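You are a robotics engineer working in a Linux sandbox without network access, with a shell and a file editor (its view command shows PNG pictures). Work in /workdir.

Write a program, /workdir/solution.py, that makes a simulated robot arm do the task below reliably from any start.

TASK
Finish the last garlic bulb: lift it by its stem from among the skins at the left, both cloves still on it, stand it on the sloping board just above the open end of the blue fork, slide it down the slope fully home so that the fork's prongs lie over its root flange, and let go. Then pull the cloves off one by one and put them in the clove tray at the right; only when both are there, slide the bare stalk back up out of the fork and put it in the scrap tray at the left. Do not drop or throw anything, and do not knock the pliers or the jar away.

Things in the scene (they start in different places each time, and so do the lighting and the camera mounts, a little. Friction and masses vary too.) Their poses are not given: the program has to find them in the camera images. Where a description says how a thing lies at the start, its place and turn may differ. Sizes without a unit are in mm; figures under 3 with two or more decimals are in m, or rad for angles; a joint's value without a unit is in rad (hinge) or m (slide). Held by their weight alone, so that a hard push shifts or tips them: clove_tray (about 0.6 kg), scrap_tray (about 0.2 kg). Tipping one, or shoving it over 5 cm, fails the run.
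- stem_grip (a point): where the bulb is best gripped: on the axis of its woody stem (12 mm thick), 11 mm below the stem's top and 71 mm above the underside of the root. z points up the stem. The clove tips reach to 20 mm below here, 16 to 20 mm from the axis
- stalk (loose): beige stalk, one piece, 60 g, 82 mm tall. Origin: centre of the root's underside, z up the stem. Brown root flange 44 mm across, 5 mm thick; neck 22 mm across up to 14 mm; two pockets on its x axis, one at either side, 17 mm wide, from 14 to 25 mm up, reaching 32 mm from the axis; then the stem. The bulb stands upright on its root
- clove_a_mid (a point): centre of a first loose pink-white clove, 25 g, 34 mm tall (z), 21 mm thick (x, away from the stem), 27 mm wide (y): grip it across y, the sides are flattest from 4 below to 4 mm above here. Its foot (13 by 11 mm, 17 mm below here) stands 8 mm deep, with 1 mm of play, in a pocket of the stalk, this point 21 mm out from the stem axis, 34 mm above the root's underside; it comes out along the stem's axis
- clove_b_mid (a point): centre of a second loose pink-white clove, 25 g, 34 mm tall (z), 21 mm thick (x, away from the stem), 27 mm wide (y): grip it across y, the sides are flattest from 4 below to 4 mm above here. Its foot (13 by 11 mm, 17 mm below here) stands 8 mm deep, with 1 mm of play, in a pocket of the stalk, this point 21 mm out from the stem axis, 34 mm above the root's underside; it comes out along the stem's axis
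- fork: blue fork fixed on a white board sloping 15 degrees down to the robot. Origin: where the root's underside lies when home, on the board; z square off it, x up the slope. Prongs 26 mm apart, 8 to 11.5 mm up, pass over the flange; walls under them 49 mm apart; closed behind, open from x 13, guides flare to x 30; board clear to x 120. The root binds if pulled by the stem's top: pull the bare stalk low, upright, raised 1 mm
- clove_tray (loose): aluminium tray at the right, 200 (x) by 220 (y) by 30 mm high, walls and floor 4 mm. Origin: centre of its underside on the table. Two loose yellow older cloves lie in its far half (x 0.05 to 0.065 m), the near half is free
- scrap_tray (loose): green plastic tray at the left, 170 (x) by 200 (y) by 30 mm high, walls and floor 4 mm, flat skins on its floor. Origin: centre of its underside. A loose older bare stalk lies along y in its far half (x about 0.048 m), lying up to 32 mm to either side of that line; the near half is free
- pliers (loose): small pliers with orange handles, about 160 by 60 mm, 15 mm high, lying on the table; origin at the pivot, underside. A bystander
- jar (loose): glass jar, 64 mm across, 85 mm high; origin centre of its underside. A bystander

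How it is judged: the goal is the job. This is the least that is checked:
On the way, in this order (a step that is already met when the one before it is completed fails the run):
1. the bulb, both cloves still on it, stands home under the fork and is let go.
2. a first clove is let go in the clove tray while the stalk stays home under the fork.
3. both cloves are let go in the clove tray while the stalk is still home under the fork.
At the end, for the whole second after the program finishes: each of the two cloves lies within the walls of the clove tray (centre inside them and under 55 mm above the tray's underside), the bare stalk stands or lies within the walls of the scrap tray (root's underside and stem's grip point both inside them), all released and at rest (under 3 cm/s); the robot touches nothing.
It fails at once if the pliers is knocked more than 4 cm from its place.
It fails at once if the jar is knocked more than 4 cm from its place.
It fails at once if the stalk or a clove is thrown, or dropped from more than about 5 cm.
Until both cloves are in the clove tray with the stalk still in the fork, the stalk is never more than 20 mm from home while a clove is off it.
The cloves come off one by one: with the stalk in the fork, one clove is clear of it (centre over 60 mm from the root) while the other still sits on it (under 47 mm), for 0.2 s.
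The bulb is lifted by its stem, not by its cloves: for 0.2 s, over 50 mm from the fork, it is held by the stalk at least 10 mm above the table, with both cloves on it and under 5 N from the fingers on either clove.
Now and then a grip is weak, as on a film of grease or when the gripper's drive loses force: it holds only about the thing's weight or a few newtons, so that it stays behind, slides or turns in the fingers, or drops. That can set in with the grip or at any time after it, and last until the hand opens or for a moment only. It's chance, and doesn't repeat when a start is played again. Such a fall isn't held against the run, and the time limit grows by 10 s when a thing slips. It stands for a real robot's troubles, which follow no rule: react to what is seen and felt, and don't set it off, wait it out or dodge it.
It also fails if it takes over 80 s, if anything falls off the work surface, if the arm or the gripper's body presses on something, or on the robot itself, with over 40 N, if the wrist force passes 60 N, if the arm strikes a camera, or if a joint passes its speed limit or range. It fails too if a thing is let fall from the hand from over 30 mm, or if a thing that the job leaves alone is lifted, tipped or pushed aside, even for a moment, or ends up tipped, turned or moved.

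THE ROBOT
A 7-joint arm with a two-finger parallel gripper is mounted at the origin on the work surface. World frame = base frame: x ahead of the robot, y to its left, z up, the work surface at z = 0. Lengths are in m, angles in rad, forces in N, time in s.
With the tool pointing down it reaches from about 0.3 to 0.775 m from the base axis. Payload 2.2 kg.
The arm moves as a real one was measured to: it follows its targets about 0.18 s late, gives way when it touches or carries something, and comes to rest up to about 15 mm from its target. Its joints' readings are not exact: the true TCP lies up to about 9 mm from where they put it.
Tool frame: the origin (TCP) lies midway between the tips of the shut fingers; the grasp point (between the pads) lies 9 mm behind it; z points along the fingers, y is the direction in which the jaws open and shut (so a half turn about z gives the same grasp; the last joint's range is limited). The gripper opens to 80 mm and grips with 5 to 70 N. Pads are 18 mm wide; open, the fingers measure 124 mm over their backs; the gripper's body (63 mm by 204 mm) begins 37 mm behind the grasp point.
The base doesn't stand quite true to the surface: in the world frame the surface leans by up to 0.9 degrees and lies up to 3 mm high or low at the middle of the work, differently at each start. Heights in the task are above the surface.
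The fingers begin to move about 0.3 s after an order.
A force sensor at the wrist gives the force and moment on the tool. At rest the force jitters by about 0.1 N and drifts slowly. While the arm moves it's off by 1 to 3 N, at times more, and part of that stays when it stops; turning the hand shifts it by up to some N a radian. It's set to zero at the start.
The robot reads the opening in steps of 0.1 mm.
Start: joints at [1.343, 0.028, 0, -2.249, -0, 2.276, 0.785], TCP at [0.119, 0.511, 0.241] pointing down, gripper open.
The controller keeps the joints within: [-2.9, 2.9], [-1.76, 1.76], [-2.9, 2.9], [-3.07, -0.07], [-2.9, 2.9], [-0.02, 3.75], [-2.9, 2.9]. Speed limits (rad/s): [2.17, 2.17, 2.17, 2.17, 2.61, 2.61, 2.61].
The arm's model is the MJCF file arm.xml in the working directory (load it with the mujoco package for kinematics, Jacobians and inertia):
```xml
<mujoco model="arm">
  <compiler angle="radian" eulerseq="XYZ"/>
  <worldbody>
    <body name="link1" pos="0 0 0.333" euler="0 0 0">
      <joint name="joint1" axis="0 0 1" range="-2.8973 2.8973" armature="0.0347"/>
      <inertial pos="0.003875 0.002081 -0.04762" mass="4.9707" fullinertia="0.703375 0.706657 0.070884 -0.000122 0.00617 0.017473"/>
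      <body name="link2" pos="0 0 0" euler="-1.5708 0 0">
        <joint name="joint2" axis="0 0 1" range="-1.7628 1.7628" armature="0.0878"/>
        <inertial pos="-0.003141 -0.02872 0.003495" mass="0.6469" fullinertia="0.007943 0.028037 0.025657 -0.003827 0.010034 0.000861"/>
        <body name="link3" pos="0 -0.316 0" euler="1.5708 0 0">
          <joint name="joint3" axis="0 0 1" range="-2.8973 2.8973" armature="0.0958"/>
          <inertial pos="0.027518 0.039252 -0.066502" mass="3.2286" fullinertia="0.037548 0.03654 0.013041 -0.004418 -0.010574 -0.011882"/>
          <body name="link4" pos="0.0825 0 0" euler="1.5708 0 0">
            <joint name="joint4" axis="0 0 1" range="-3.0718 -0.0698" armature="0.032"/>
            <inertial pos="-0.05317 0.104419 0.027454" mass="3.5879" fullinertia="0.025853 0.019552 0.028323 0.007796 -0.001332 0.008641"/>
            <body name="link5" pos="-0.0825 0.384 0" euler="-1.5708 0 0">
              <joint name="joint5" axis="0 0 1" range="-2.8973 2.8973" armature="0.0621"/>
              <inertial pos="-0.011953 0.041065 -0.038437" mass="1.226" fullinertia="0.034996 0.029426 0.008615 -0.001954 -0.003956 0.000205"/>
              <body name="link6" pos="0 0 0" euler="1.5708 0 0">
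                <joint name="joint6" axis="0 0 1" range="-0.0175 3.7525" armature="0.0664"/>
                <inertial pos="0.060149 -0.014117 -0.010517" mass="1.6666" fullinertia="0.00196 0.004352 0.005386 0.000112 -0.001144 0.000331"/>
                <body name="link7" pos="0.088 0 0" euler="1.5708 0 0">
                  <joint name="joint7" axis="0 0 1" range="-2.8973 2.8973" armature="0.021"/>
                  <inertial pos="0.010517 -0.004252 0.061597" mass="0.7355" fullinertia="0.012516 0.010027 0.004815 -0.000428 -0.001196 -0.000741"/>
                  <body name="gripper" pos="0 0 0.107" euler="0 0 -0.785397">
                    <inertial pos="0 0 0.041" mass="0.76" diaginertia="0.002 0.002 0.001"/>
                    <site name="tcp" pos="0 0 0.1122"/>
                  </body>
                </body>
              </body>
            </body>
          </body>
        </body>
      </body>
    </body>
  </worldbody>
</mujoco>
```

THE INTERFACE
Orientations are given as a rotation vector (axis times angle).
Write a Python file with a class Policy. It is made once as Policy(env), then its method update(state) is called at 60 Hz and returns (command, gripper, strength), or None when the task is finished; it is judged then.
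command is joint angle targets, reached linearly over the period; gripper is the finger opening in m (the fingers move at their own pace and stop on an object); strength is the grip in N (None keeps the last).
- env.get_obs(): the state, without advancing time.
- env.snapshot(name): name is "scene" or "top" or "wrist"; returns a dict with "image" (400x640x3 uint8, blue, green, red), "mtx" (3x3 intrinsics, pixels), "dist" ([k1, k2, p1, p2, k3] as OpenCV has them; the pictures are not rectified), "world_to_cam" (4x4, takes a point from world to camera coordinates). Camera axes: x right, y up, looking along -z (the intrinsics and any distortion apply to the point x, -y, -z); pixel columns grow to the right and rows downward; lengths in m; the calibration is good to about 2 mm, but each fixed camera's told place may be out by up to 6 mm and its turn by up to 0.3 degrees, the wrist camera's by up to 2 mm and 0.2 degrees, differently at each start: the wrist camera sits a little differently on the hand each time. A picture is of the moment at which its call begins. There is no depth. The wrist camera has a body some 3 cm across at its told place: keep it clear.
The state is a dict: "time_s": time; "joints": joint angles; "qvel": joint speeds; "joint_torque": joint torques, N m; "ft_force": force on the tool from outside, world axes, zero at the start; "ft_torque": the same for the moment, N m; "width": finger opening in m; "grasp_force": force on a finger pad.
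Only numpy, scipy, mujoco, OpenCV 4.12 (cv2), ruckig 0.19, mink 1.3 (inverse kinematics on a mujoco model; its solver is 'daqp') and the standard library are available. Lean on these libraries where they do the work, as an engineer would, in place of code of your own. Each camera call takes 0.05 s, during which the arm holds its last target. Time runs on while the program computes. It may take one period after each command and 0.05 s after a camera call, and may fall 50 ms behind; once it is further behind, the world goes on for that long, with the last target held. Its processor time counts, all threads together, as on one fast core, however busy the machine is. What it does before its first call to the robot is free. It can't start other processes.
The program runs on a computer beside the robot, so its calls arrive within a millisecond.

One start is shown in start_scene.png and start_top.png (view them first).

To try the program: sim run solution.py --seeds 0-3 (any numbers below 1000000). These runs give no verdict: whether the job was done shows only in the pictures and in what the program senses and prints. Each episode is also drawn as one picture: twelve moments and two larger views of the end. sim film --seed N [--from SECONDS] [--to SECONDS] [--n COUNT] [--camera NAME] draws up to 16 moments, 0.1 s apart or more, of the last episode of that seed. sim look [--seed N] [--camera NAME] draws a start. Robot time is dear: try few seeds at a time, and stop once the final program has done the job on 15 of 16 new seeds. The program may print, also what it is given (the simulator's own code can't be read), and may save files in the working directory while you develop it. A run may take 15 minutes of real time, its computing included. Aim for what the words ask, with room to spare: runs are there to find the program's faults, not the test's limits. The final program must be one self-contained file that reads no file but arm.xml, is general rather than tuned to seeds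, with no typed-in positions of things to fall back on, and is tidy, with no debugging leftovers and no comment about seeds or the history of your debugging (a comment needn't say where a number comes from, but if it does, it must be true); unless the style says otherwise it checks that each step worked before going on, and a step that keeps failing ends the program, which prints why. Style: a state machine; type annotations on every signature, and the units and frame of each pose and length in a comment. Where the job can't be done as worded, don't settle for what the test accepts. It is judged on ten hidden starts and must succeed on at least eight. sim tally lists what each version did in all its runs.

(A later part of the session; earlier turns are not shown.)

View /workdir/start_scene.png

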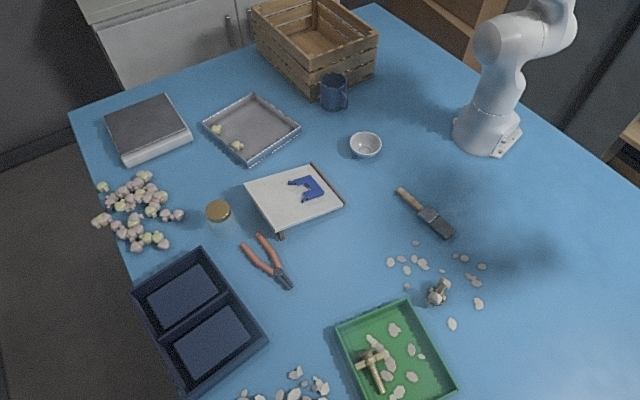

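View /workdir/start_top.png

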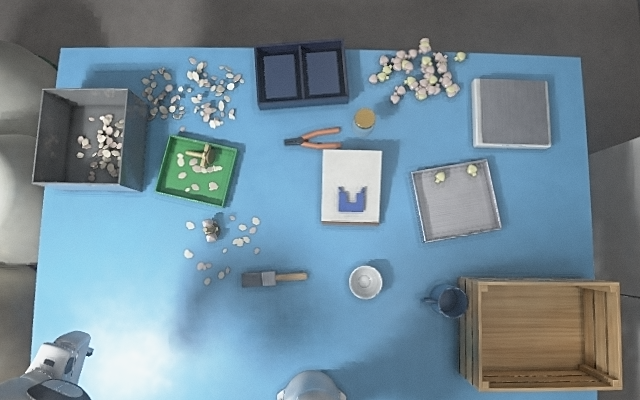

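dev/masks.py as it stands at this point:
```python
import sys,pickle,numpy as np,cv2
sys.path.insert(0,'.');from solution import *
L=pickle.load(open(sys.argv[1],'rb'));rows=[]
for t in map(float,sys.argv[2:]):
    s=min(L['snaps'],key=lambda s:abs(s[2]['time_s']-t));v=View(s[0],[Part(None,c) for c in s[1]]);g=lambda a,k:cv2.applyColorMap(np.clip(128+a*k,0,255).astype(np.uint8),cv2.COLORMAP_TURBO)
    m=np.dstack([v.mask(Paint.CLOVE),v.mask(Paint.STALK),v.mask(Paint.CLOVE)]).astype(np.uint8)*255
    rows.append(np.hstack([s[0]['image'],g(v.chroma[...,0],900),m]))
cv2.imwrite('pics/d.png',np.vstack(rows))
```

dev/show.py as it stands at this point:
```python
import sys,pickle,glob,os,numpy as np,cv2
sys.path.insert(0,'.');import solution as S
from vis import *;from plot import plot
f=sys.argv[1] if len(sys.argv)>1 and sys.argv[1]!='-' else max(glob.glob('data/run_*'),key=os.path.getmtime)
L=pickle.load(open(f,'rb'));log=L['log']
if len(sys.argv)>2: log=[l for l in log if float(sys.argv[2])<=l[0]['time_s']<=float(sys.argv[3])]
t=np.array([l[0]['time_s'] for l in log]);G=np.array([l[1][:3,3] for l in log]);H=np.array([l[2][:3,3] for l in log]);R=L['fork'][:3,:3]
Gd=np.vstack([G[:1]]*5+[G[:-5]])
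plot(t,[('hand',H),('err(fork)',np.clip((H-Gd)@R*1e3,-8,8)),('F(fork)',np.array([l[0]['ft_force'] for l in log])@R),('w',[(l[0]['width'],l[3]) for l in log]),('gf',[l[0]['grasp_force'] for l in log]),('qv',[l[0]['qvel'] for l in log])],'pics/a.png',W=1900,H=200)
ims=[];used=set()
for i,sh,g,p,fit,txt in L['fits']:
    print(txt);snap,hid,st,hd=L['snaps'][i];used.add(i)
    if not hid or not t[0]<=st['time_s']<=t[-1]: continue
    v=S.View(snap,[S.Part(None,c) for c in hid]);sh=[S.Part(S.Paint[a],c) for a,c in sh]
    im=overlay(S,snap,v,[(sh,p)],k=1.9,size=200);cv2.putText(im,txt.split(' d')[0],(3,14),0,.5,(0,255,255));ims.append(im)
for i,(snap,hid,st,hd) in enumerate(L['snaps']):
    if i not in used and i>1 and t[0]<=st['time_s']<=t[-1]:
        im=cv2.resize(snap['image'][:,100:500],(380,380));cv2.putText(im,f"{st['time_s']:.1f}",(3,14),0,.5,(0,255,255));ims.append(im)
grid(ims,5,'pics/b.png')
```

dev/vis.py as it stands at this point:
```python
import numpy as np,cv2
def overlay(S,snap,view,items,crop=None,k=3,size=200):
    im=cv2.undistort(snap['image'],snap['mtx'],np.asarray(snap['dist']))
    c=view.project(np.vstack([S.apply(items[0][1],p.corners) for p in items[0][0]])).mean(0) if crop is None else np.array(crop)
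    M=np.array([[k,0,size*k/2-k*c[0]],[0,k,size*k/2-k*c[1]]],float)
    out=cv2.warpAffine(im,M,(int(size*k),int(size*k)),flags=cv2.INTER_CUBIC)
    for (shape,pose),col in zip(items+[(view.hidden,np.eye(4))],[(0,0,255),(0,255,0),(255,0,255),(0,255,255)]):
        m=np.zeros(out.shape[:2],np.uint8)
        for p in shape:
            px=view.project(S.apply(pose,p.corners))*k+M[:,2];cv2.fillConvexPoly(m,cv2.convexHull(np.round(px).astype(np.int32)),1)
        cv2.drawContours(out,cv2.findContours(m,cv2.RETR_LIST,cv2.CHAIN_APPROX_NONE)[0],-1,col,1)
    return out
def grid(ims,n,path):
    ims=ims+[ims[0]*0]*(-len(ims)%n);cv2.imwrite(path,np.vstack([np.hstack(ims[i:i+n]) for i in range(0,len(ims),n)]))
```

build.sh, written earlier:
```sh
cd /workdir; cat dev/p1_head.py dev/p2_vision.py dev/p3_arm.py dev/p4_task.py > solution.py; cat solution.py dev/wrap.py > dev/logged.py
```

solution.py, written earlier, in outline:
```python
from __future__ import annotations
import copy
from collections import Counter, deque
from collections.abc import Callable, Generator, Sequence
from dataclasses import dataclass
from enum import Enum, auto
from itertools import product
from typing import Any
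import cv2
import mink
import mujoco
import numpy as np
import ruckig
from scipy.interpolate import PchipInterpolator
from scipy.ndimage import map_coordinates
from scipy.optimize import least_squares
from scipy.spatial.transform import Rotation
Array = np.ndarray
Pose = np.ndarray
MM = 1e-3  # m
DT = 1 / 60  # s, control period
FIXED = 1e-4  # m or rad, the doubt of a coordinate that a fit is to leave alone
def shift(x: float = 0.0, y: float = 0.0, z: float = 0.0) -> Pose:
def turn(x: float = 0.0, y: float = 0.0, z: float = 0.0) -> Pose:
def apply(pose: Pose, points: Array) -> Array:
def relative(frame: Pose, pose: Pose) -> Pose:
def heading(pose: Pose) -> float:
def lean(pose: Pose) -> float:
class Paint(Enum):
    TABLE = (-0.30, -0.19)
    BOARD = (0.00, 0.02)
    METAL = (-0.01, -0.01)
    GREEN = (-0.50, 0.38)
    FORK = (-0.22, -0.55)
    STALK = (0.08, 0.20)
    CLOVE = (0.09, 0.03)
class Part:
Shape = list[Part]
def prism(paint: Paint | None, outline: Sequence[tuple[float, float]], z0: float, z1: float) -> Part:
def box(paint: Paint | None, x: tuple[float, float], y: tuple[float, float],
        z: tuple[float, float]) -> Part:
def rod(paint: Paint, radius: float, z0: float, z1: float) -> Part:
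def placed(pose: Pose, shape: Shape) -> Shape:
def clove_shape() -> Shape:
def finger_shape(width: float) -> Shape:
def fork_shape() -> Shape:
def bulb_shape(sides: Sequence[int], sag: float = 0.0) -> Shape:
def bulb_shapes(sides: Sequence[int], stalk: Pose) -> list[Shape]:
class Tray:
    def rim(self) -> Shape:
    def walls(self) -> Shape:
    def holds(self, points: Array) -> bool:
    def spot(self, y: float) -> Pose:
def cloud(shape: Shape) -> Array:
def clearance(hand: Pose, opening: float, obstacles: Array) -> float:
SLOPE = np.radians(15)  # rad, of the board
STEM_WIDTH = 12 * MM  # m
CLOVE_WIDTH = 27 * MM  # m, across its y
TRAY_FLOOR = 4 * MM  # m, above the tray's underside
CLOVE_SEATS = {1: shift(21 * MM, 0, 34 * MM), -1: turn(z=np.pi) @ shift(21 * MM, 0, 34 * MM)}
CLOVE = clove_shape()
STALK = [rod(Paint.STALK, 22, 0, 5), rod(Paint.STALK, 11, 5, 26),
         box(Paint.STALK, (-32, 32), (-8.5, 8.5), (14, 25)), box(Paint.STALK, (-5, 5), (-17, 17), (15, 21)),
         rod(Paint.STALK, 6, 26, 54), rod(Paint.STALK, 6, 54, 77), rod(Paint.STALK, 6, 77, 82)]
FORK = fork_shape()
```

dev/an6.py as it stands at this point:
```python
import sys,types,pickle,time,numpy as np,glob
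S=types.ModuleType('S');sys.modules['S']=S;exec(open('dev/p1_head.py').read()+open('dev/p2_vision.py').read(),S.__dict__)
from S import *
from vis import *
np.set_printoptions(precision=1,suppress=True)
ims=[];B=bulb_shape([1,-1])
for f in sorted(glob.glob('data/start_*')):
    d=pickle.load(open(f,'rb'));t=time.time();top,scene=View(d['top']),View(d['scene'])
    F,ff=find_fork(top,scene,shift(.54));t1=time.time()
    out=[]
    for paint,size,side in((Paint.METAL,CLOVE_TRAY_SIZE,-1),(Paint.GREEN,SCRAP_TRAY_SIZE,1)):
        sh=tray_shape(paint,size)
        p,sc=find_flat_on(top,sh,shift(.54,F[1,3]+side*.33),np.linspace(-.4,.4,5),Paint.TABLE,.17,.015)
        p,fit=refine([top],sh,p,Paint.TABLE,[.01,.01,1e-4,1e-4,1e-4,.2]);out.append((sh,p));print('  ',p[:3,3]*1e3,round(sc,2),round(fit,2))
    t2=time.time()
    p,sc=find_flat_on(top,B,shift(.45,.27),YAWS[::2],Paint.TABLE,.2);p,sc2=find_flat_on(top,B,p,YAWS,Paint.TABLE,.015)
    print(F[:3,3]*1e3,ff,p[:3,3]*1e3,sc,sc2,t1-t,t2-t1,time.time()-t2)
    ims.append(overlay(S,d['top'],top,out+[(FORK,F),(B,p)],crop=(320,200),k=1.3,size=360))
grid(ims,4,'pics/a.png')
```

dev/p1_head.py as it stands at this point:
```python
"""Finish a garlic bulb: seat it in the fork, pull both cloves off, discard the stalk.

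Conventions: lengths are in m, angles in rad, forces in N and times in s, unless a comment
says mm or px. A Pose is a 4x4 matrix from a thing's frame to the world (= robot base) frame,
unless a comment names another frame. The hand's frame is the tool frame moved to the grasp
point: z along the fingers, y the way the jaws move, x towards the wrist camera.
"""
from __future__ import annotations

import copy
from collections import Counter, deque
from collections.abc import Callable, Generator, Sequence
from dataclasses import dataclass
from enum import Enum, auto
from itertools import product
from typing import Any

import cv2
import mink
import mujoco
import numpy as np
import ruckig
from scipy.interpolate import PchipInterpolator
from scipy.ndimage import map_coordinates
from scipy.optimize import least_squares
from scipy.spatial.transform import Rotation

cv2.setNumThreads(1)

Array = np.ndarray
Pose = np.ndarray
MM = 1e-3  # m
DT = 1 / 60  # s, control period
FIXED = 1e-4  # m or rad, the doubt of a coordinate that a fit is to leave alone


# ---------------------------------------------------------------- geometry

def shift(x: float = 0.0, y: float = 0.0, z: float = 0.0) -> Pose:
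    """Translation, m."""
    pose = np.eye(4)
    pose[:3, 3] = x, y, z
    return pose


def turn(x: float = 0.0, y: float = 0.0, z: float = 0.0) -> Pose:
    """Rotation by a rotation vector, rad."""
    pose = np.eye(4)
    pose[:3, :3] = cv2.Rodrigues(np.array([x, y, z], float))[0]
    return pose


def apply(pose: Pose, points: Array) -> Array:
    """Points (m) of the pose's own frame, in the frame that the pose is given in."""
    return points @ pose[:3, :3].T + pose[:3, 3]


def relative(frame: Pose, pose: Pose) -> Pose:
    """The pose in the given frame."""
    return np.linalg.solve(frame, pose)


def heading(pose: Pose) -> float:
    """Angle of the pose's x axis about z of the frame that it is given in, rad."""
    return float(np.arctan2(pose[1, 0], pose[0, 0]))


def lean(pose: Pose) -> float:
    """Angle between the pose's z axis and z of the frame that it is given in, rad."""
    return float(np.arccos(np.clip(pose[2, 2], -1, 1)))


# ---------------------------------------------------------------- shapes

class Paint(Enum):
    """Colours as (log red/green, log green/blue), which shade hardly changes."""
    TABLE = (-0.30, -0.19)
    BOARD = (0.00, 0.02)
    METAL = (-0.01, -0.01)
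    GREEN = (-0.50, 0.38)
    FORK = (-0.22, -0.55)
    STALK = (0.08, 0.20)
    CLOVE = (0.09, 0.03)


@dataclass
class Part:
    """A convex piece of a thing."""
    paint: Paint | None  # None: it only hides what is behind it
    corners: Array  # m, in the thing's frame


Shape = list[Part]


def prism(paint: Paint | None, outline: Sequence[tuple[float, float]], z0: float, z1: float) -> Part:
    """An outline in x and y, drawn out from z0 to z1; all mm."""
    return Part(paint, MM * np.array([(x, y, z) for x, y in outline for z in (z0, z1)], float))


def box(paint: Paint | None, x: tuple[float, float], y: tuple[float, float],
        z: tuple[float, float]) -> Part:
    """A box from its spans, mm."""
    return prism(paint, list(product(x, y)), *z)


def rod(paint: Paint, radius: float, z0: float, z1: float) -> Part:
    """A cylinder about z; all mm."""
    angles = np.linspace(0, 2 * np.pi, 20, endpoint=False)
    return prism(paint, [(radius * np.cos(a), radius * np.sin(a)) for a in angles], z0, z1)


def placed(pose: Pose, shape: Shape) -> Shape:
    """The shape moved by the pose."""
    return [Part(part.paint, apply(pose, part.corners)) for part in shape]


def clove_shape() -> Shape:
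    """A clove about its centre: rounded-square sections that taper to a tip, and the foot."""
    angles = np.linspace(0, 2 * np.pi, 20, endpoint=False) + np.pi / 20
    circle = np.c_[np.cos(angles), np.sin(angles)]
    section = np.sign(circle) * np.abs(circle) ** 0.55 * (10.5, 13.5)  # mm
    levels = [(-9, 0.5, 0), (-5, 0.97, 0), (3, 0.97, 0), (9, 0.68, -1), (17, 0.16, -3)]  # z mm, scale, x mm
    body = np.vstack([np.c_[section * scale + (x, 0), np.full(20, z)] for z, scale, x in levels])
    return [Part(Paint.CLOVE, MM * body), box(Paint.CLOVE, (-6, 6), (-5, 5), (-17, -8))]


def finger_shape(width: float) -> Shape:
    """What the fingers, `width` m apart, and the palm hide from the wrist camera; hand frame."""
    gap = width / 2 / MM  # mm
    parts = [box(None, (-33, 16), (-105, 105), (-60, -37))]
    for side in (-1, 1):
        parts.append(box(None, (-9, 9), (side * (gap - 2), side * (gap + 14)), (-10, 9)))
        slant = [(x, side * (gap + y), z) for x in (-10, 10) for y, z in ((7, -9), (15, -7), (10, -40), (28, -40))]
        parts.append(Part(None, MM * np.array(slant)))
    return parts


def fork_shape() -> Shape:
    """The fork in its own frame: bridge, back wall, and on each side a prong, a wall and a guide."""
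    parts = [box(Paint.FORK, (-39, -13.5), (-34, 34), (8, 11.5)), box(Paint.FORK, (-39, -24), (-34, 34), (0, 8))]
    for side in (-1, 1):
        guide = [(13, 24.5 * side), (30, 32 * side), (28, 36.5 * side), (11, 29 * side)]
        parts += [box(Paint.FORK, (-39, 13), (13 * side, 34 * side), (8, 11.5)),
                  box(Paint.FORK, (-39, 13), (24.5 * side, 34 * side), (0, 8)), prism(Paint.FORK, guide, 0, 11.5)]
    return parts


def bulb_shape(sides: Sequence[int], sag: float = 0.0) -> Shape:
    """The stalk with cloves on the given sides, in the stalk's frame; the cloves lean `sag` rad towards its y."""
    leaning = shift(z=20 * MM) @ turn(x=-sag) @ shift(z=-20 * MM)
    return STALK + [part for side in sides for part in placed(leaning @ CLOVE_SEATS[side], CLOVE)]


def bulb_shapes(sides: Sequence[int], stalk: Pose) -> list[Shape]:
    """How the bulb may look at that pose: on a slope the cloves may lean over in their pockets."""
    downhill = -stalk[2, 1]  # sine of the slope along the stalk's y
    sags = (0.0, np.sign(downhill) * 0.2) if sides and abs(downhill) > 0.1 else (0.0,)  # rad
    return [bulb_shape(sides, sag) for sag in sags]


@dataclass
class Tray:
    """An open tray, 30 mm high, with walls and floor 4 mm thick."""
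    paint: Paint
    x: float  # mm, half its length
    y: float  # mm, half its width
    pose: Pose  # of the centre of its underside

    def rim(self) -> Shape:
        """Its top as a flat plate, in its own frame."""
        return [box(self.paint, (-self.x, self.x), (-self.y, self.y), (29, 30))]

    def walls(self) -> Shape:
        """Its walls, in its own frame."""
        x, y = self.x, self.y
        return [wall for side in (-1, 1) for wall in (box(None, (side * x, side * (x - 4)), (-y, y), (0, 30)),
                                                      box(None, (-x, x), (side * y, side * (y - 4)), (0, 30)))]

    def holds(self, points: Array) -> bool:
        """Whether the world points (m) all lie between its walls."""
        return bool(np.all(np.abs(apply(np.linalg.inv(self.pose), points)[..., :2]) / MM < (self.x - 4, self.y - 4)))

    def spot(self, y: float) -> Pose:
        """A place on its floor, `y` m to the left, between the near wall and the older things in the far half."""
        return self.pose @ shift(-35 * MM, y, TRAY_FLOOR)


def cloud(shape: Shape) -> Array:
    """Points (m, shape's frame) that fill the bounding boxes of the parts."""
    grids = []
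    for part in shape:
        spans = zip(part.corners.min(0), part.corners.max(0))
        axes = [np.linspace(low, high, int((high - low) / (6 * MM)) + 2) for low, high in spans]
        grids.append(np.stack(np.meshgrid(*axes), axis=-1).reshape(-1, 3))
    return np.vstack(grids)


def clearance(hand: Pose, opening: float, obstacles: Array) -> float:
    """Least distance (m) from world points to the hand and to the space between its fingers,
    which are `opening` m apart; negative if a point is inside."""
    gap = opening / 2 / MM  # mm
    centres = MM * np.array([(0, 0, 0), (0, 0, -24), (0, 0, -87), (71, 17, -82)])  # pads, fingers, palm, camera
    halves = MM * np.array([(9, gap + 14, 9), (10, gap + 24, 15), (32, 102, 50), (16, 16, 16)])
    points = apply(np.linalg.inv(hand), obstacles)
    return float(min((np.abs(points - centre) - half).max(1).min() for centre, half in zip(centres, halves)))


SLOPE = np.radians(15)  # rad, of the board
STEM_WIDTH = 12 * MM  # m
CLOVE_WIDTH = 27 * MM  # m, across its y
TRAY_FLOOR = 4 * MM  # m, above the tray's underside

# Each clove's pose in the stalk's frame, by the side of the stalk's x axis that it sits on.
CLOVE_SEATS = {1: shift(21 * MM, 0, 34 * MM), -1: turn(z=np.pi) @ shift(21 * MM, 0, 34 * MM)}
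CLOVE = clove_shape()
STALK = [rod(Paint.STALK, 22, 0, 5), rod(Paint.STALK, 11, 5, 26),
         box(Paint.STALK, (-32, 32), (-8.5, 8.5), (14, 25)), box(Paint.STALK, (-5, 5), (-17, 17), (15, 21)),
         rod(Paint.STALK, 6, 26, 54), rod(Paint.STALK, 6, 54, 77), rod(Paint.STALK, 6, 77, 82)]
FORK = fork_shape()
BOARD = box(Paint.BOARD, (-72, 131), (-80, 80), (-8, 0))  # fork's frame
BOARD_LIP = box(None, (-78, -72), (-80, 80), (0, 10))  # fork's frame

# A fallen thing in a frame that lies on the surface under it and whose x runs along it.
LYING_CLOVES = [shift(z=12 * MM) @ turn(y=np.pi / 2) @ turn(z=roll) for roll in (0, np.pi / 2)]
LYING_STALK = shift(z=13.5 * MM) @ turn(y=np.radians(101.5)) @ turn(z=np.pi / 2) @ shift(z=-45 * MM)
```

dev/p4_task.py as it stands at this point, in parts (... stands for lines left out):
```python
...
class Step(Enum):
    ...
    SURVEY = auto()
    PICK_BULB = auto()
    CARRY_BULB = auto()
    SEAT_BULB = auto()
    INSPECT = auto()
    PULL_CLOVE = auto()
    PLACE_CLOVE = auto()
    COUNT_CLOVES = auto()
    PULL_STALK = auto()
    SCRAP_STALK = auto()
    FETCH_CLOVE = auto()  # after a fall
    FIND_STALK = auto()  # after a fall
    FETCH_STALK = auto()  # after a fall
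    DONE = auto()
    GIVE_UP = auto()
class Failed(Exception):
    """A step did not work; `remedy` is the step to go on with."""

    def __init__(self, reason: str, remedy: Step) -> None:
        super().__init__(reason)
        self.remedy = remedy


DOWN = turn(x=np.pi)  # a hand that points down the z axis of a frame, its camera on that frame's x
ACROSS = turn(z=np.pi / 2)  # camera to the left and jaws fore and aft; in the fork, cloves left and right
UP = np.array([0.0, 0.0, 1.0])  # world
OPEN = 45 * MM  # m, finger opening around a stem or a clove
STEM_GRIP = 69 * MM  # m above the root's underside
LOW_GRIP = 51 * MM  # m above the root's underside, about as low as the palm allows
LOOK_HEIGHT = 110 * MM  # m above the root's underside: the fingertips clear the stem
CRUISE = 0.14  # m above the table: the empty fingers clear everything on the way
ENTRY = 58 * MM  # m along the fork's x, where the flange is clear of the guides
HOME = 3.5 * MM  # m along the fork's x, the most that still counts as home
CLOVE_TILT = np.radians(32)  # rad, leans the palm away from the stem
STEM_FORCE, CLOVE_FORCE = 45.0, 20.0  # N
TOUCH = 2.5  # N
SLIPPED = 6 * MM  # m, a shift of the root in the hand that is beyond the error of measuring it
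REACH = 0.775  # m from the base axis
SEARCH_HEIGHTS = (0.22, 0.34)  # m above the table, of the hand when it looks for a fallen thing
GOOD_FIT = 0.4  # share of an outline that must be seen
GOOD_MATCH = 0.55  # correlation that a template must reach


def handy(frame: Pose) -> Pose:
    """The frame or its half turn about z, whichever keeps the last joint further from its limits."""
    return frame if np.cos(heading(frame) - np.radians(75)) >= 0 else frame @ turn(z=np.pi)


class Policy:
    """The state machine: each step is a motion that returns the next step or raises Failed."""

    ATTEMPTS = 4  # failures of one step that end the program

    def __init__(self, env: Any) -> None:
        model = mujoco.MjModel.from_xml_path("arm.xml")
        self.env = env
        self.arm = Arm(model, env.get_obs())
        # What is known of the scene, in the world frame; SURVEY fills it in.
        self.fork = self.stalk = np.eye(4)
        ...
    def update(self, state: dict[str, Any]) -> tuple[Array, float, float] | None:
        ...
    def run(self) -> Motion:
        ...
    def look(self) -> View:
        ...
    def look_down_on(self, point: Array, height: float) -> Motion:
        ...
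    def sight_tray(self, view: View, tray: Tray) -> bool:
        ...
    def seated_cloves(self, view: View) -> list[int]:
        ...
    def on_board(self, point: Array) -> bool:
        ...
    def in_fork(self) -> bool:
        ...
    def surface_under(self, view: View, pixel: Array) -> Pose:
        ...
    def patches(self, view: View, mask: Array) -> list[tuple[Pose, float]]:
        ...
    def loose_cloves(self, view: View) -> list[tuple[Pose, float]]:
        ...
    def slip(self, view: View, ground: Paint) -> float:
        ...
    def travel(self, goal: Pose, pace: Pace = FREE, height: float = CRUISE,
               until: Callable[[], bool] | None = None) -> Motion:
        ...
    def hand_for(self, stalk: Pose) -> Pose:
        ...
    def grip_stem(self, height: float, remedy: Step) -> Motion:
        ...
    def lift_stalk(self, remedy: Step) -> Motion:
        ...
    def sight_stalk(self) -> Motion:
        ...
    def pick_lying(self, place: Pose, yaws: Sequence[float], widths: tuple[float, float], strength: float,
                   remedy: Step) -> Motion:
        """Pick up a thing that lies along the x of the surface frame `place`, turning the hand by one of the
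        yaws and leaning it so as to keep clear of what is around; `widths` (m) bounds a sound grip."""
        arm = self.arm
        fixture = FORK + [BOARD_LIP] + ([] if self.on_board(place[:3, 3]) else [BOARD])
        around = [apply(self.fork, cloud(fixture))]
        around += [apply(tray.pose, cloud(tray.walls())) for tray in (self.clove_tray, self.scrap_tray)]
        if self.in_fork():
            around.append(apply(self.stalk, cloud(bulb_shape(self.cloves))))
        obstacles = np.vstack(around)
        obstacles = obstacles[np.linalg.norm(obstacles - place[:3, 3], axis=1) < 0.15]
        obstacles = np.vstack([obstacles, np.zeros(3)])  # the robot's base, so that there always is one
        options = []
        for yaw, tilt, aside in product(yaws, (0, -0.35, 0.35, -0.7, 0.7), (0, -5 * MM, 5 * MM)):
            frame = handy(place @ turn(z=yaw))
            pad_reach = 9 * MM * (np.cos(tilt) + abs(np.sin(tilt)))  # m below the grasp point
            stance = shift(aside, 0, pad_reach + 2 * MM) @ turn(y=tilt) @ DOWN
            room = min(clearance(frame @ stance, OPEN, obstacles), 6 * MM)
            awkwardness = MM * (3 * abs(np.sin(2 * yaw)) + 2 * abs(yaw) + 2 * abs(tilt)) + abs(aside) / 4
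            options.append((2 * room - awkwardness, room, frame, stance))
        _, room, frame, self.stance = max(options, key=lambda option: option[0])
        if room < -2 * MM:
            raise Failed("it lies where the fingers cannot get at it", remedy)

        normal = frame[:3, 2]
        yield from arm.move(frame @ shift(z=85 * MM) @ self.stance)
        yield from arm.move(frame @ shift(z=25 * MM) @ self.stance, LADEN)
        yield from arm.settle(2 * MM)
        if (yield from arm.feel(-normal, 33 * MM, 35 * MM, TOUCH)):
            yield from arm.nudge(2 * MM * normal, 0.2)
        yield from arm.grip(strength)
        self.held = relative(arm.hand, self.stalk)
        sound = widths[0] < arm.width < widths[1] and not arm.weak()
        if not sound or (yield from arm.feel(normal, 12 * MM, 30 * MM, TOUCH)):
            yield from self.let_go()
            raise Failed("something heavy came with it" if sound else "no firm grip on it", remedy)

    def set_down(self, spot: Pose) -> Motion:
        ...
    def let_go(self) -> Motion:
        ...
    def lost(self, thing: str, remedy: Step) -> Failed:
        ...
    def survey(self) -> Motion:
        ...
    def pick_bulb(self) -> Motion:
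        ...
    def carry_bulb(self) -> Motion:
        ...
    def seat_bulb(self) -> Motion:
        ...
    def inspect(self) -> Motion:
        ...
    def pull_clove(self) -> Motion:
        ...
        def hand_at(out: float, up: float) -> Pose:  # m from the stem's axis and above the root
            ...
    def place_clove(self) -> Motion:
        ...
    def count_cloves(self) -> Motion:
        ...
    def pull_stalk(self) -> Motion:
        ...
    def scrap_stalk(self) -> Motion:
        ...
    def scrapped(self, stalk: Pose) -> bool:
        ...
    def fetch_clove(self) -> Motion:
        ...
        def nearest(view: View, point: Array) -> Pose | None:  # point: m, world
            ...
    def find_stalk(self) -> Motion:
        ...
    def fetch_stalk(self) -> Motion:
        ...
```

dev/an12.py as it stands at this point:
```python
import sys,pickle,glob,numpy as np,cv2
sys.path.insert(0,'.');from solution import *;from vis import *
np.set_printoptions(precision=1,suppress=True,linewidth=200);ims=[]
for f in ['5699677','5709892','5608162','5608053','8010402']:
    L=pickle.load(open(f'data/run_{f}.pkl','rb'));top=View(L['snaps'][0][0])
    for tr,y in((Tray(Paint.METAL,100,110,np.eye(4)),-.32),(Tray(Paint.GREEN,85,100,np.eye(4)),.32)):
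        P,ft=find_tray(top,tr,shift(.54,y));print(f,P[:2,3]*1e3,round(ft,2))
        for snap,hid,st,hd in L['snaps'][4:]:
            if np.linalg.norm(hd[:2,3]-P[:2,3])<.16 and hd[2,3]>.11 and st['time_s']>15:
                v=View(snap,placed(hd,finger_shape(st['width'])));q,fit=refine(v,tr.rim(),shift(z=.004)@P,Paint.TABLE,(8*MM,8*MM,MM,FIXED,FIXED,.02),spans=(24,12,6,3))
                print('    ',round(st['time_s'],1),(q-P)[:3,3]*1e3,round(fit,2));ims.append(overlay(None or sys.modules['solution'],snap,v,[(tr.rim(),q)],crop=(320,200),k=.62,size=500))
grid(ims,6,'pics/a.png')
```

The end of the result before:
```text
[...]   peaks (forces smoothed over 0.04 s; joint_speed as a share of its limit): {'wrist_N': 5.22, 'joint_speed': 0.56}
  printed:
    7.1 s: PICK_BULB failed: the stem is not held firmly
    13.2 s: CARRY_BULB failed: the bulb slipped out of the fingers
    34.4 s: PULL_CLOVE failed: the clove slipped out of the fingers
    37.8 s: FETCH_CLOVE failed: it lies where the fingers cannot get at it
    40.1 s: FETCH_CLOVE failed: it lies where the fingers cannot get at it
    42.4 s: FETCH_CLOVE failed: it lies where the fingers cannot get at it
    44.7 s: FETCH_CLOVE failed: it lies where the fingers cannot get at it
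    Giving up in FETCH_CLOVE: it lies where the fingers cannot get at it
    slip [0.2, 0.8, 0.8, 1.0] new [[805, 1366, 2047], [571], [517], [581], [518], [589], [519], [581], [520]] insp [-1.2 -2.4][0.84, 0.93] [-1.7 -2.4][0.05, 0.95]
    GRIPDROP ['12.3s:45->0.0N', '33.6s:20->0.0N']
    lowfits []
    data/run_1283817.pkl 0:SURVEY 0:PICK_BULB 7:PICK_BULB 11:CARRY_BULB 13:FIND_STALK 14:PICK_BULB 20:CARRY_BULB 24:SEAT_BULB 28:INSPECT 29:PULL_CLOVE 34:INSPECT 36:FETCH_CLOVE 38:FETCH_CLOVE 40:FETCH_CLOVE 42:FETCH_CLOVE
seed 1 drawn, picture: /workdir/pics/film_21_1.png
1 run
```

```bash
cd /workdir; python dev/masks.py data/run_1160303.pkl 24.3; cp pics/d.png pics/c.png; python dev/masks.py data/run_1283817.pkl 37.7; python - <<'E'
import cv2,numpy as np
a=cv2.imread('pics/c.png');b=cv2.imread('pics/d.png');z=lambda m:cv2.resize(m[30:290,170:490],None,fx=3,fy=3,interpolation=cv2.INTER_CUBIC)
cv2.imwrite('pics/c.png',np.hstack([z(a),z(b)]))
E
python dev/show.py data/run_1283817.pkl 2 14 >/dev/null
```

View /workdir/pics/c.png

View /workdir/pics/a.png

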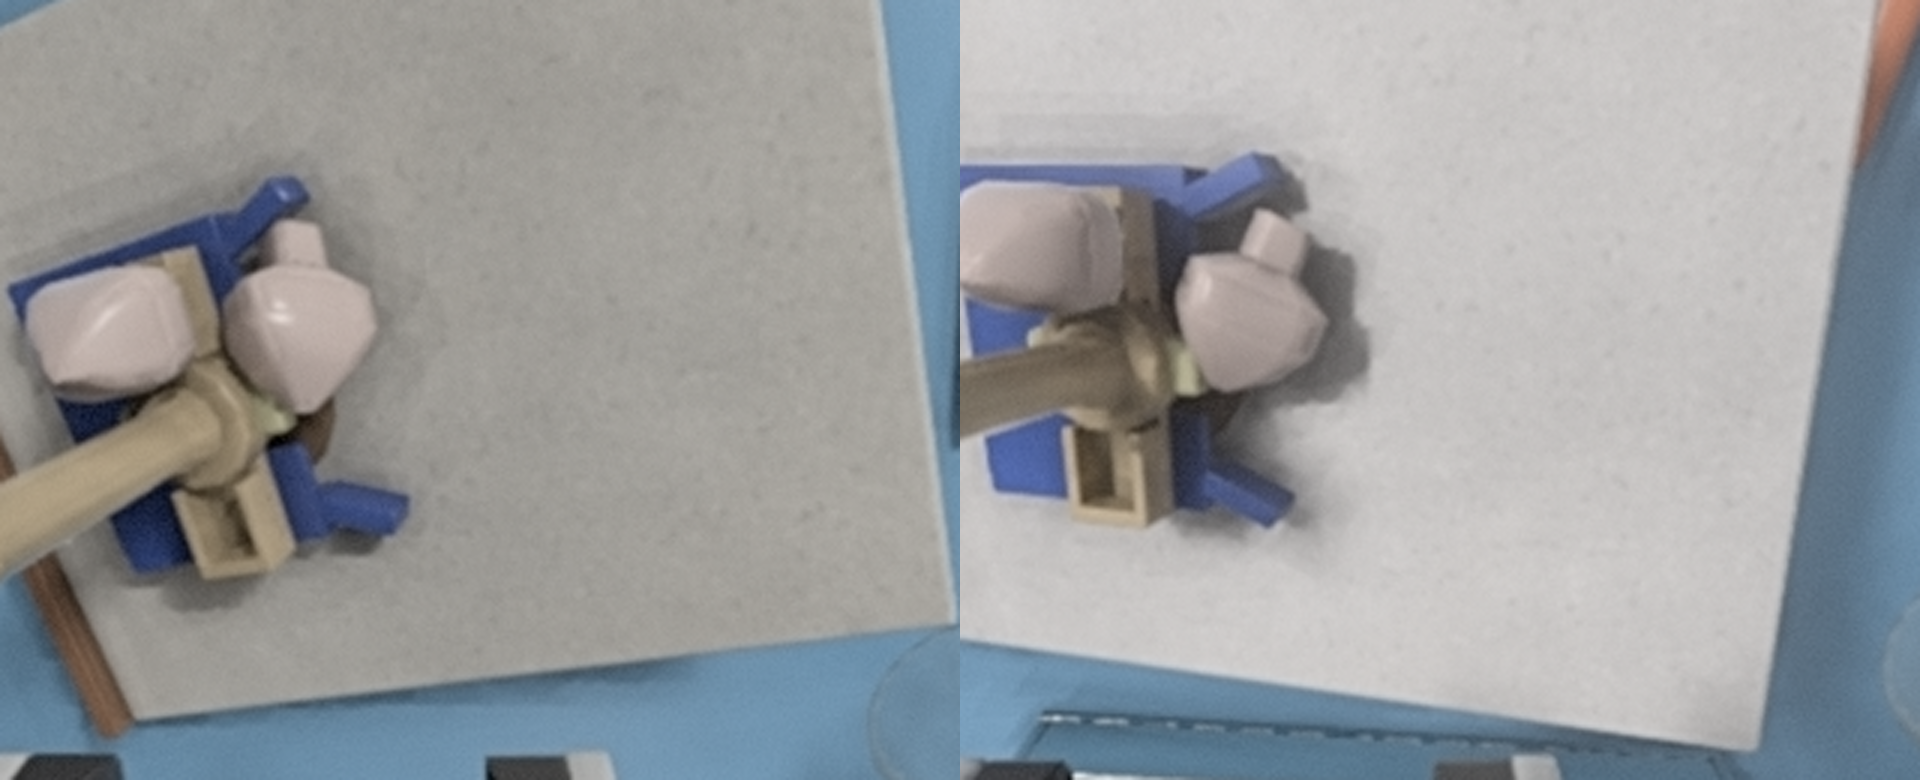

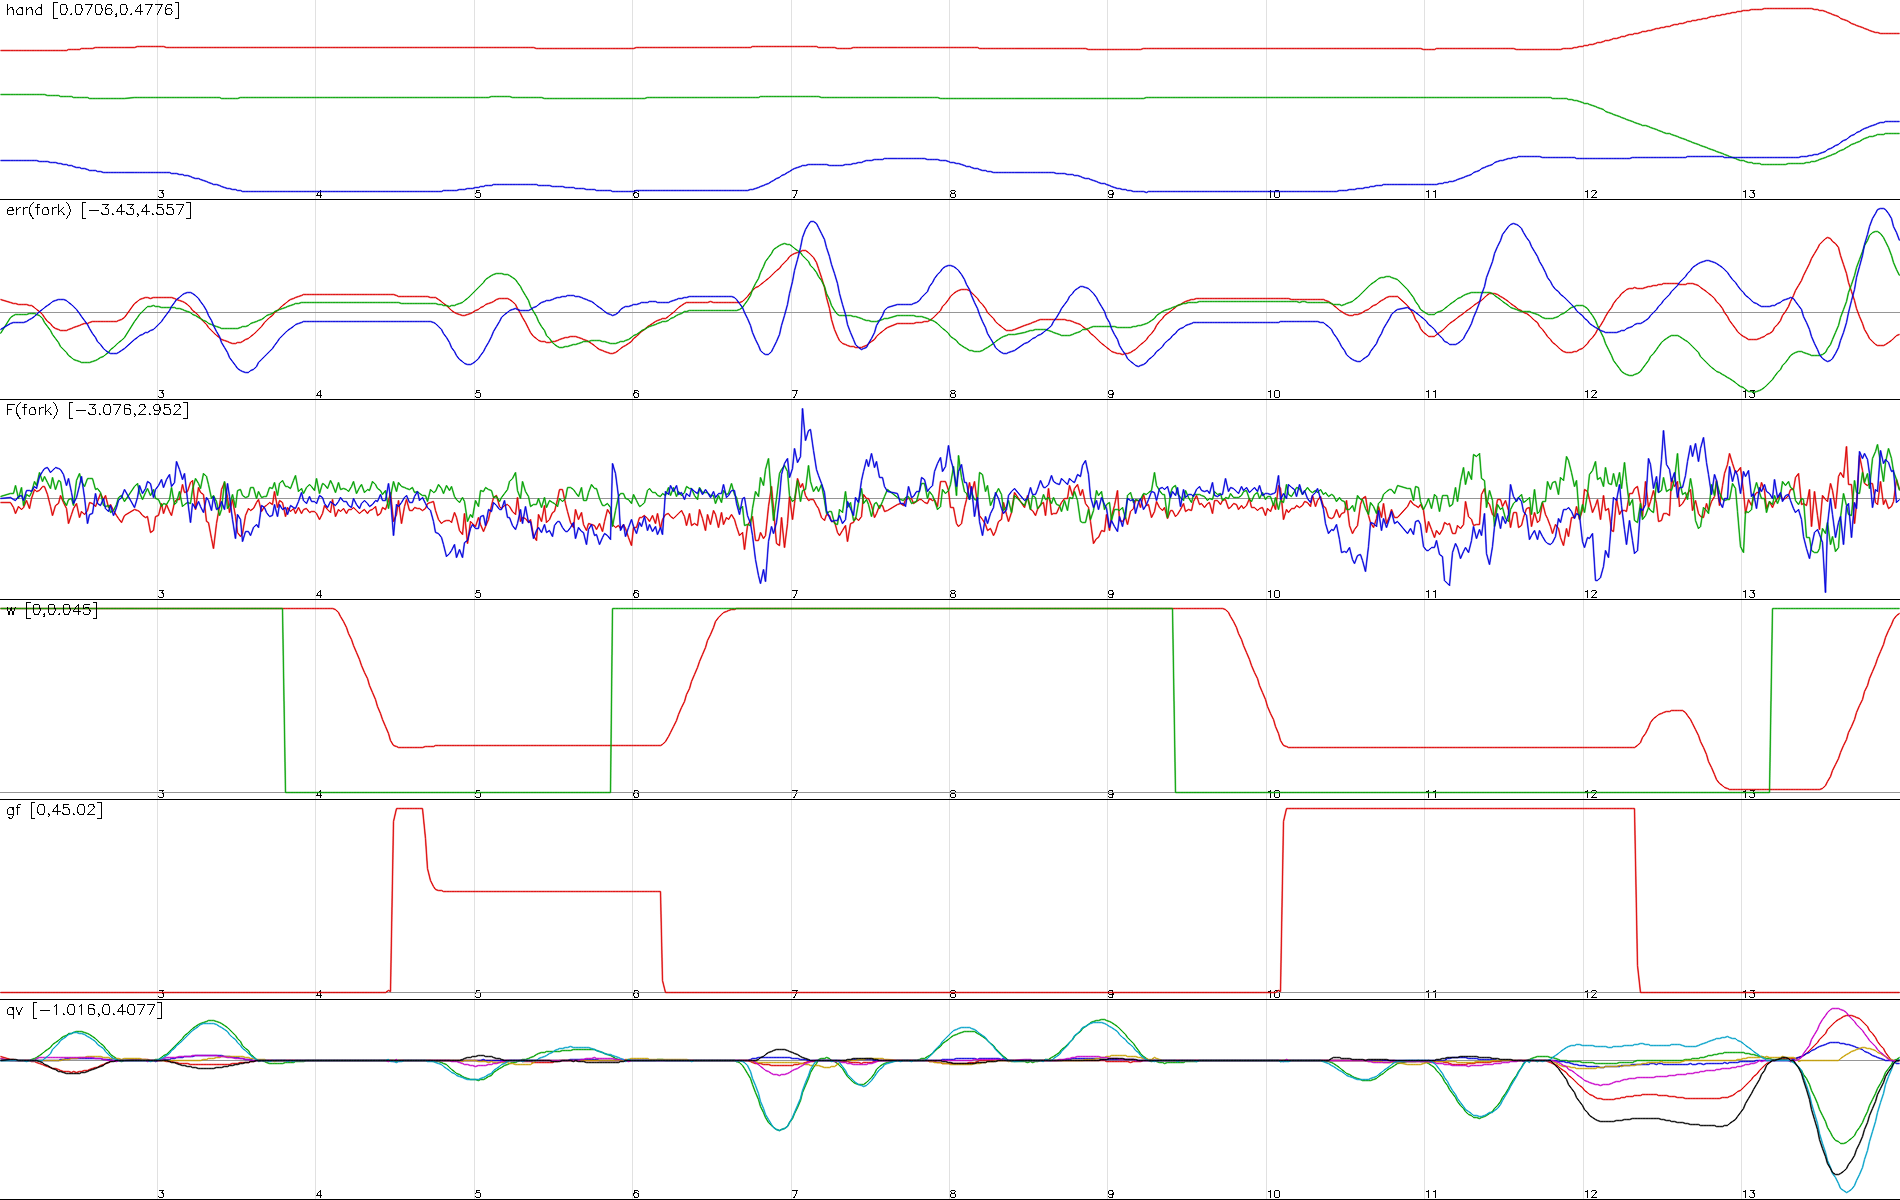

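```bash
cd /workdir; python - <<'E'
p='dev/p1_head.py';s=open(p).read()
def rep(a,b):
    global s
    assert a in s,a
    s=s.replace(a,b)
def between(a,b,new):
    global s
    i=s.index(a);j=s.index(b,i);s=s[:i]+new+s[j:]
between("def cloud","SLOPE = ",'''def cloud(shape: Shape) -> Array:
    """Points (m, shape's frame) some 6 mm apart that fill the parts."""
    points = []
    for part in shape:
        spans = zip(part.corners.min(0), part.corners.max(0))
        axes = [np.linspace(low, high, int((high - low) / (6 * MM)) + 2) for low, high in spans]
        grid = np.stack(np.meshgrid(*axes), axis=-1).reshape(-1, 3)
        inside = apply(ConvexHull(part.corners).equations, grid).max(1) < 0.1 * MM
        points += [grid[inside], part.corners]
    return np.vstack(points)


def clearance(hand: Pose, opening: float, obstacles: Array) -> float:
    """Least distance (m) from world points to the hand, whose fingers close from `opening` m to 20 mm;
    negative if a point is inside."""
    gap = opening / 2 / MM  # mm
    # Spans (mm, hand frame, y mirrored) of a pad, a finger and the palm; then the camera.
    low = MM * np.array([(-9, 10, -9), (-10, 16, -39), (-32, -102, -137), (55, -33, -98)])
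    high = MM * np.array([(9, gap + 13, 9), (10, gap + 24, -9), (32, 102, -37), (87, 33, -66)])
    points = apply(np.linalg.inv(hand), obstacles)[:, None]
    points[..., 1] = np.abs(points[..., 1])
    return float(np.maximum(low - points, points - high).max(2).min(initial=1.0))


def plan_grasp(place: Pose, yaws: Sequence[float], opening: float, obstacles: Array) -> tuple[Pose, Pose, float]:
    """How to grip a low thing that lies along the x of the surface frame `place`, the hand turned by one of
    the yaws: the turned surface frame, the hand's pose in it, and its clearance (m) of the world points."""
    options = []
    for yaw, tilt, aside, lift in product(yaws, (0, -0.35, 0.35, -0.7, 0.7), (0, -5 * MM, 5 * MM), (0, 5 * MM, 10 * MM)):
        pad_reach = 9 * MM * (np.cos(tilt) + abs(np.sin(tilt)))  # m below the grasp point
        stance = shift(aside, 0, pad_reach + 2 * MM + lift) @ turn(y=tilt) @ DOWN
        awkwardness = MM * (2 * abs(np.sin(2 * yaw)) + abs(yaw) + abs(tilt)) + abs(aside) / 6 + lift / 3  # m
        options.append((awkwardness, handy(place @ turn(z=yaw)), stance))
    near = obstacles[np.linalg.norm(obstacles - place[:3, 3], axis=1) < 0.13]
    best, merit = (place, DOWN, -np.inf), -np.inf
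    for awkwardness, frame, stance in sorted(options, key=lambda option: option[0]):
        if AMPLE_ROOM - awkwardness <= merit:
            break
        room = min(clearance(frame @ stance, opening, near), AMPLE_ROOM)
        if room - awkwardness > merit:
            best, merit = (frame, stance, room), room - awkwardness
    return best


AMPLE_ROOM = 5 * MM  # m, beyond which more clearance is worth nothing
''')
rep('''    return points @ pose[:3, :3].T + pose[:3, 3]''','''    return points @ pose[:3, :3].T + pose[:3, 3]''')
rep("        inside = apply(ConvexHull(part.corners).equations, grid).max(1) < 0.1 * MM\n","        faces = ConvexHull(part.corners).equations\n        inside = (grid @ faces[:, :3].T + faces[:, 3]).max(1) < 0.1 * MM\n")
rep("from scipy.spatial.transform","from scipy.spatial import ConvexHull\nfrom scipy.spatial.transform")
rep("# ---------------------------------------------------------------- shapes",'''def handy(frame: Pose) -> Pose:
    """The frame or its half turn about z, whichever keeps the last joint further from its limits."""
    return frame if np.cos(heading(frame) - np.radians(75)) >= 0 else frame @ turn(z=np.pi)


DOWN = turn(x=np.pi)  # a hand that points down the z axis of a frame, its camera on that frame's x
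ACROSS = turn(z=np.pi / 2)  # camera to the left and jaws fore and aft; in the fork, cloves left and right
UP = np.array([0.0, 0.0, 1.0])  # world


# ---------------------------------------------------------------- shapes''')
open(p,'w').write(s)
p='dev/p4_task.py';s=open(p).read()
between("DOWN = turn","OPEN = ","")
between("def handy","class Policy","")
between("        obstacles = np.vstack(around)","        normal = frame",'''        frame, self.stance, room = plan_grasp(place, yaws, OPEN, np.vstack(around))
        if room < -3 * MM:
            raise Failed("it lies where the fingers cannot get at it", Step.GIVE_UP)

''')
rep("        if (yield from arm.feel(-normal, 33 * MM, 35 * MM, TOUCH)):","        if (yield from arm.feel(-normal, 31 * MM, 25 * MM, TOUCH)):")
open(p,'w').write(s)
E
sh dev/build.sh; cat > dev/an14.py <<'E'
import sys,pickle,time,numpy as np,cv2
sys.path.insert(0,'.');import solution as S;from solution import *;from vis import *
np.set_printoptions(precision=1,suppress=True,linewidth=200);ims=[]
for f,t in (('1160303',24.3),('1283817',37.7)):
    L=pickle.load(open(f'data/run_{f}.pkl','rb'));snap,hid,st,hd=min(L['snaps'],key=lambda s:abs(s[2]['time_s']-t));v=View(snap,placed(hd,finger_shape(st['width'])))
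    F=L['fork'];stalk=[x for x in L['fits'] if x[1][0][0]=='STALK'][-1][3]
    g=spun(F@shift(.027,.012),2*np.pi,18)
    (place,sc),rest=max(((search(v,placed(r,CLOVE),g,Paint.BOARD,.01,.005),r) for r in LYING_CLOVES),key=lambda m:m[0][1])
    obs=np.vstack([apply(F,cloud(FORK+[BOARD_LIP])),apply(stalk,cloud(bulb_shape([1])))]);t0=time.time()
    fr,stance,room=plan_grasp(place,(0,-.4,.4,-.8,.8,-1.2,1.2,np.pi/2),.045,obs)
    print(relative(F,place)[:3,3]*1e3,sc,np.degrees(heading(relative(F,place))),'grasp yaw',np.degrees(heading(relative(F,fr))),stance[:3,3]*1e3,np.degrees(np.arcsin(stance[0,2])),room*1e3,time.time()-t0)
    pads=[box(None,(-9,9),(k*22.5,k*35),(-9,9)) for k in(-1,1)]
    ims.append(overlay(S,snap,v,[(CLOVE,place@rest),(pads,fr@stance)],k=4,size=200))
grid(ims,2,'pics/a.png')
E
python dev/an14.py
```

View /workdir/pics/a.png

```text
[21.4  6.5  0. ] 0.5483105182647705 90.0 grasp yaw -1.0764873990093956e-14 [ 5.   0.  24.7] -40.10704565915762 0.6874279430642074 0.14131712913513184
[26.7  4.2 -0. ] 0.7026475071907043 -109.99999999999999 grasp yaw 1.245064584301226 [ 5.   0.  23.5] -20.05352282957881 2.69764509296052 0.14280271530151367
```

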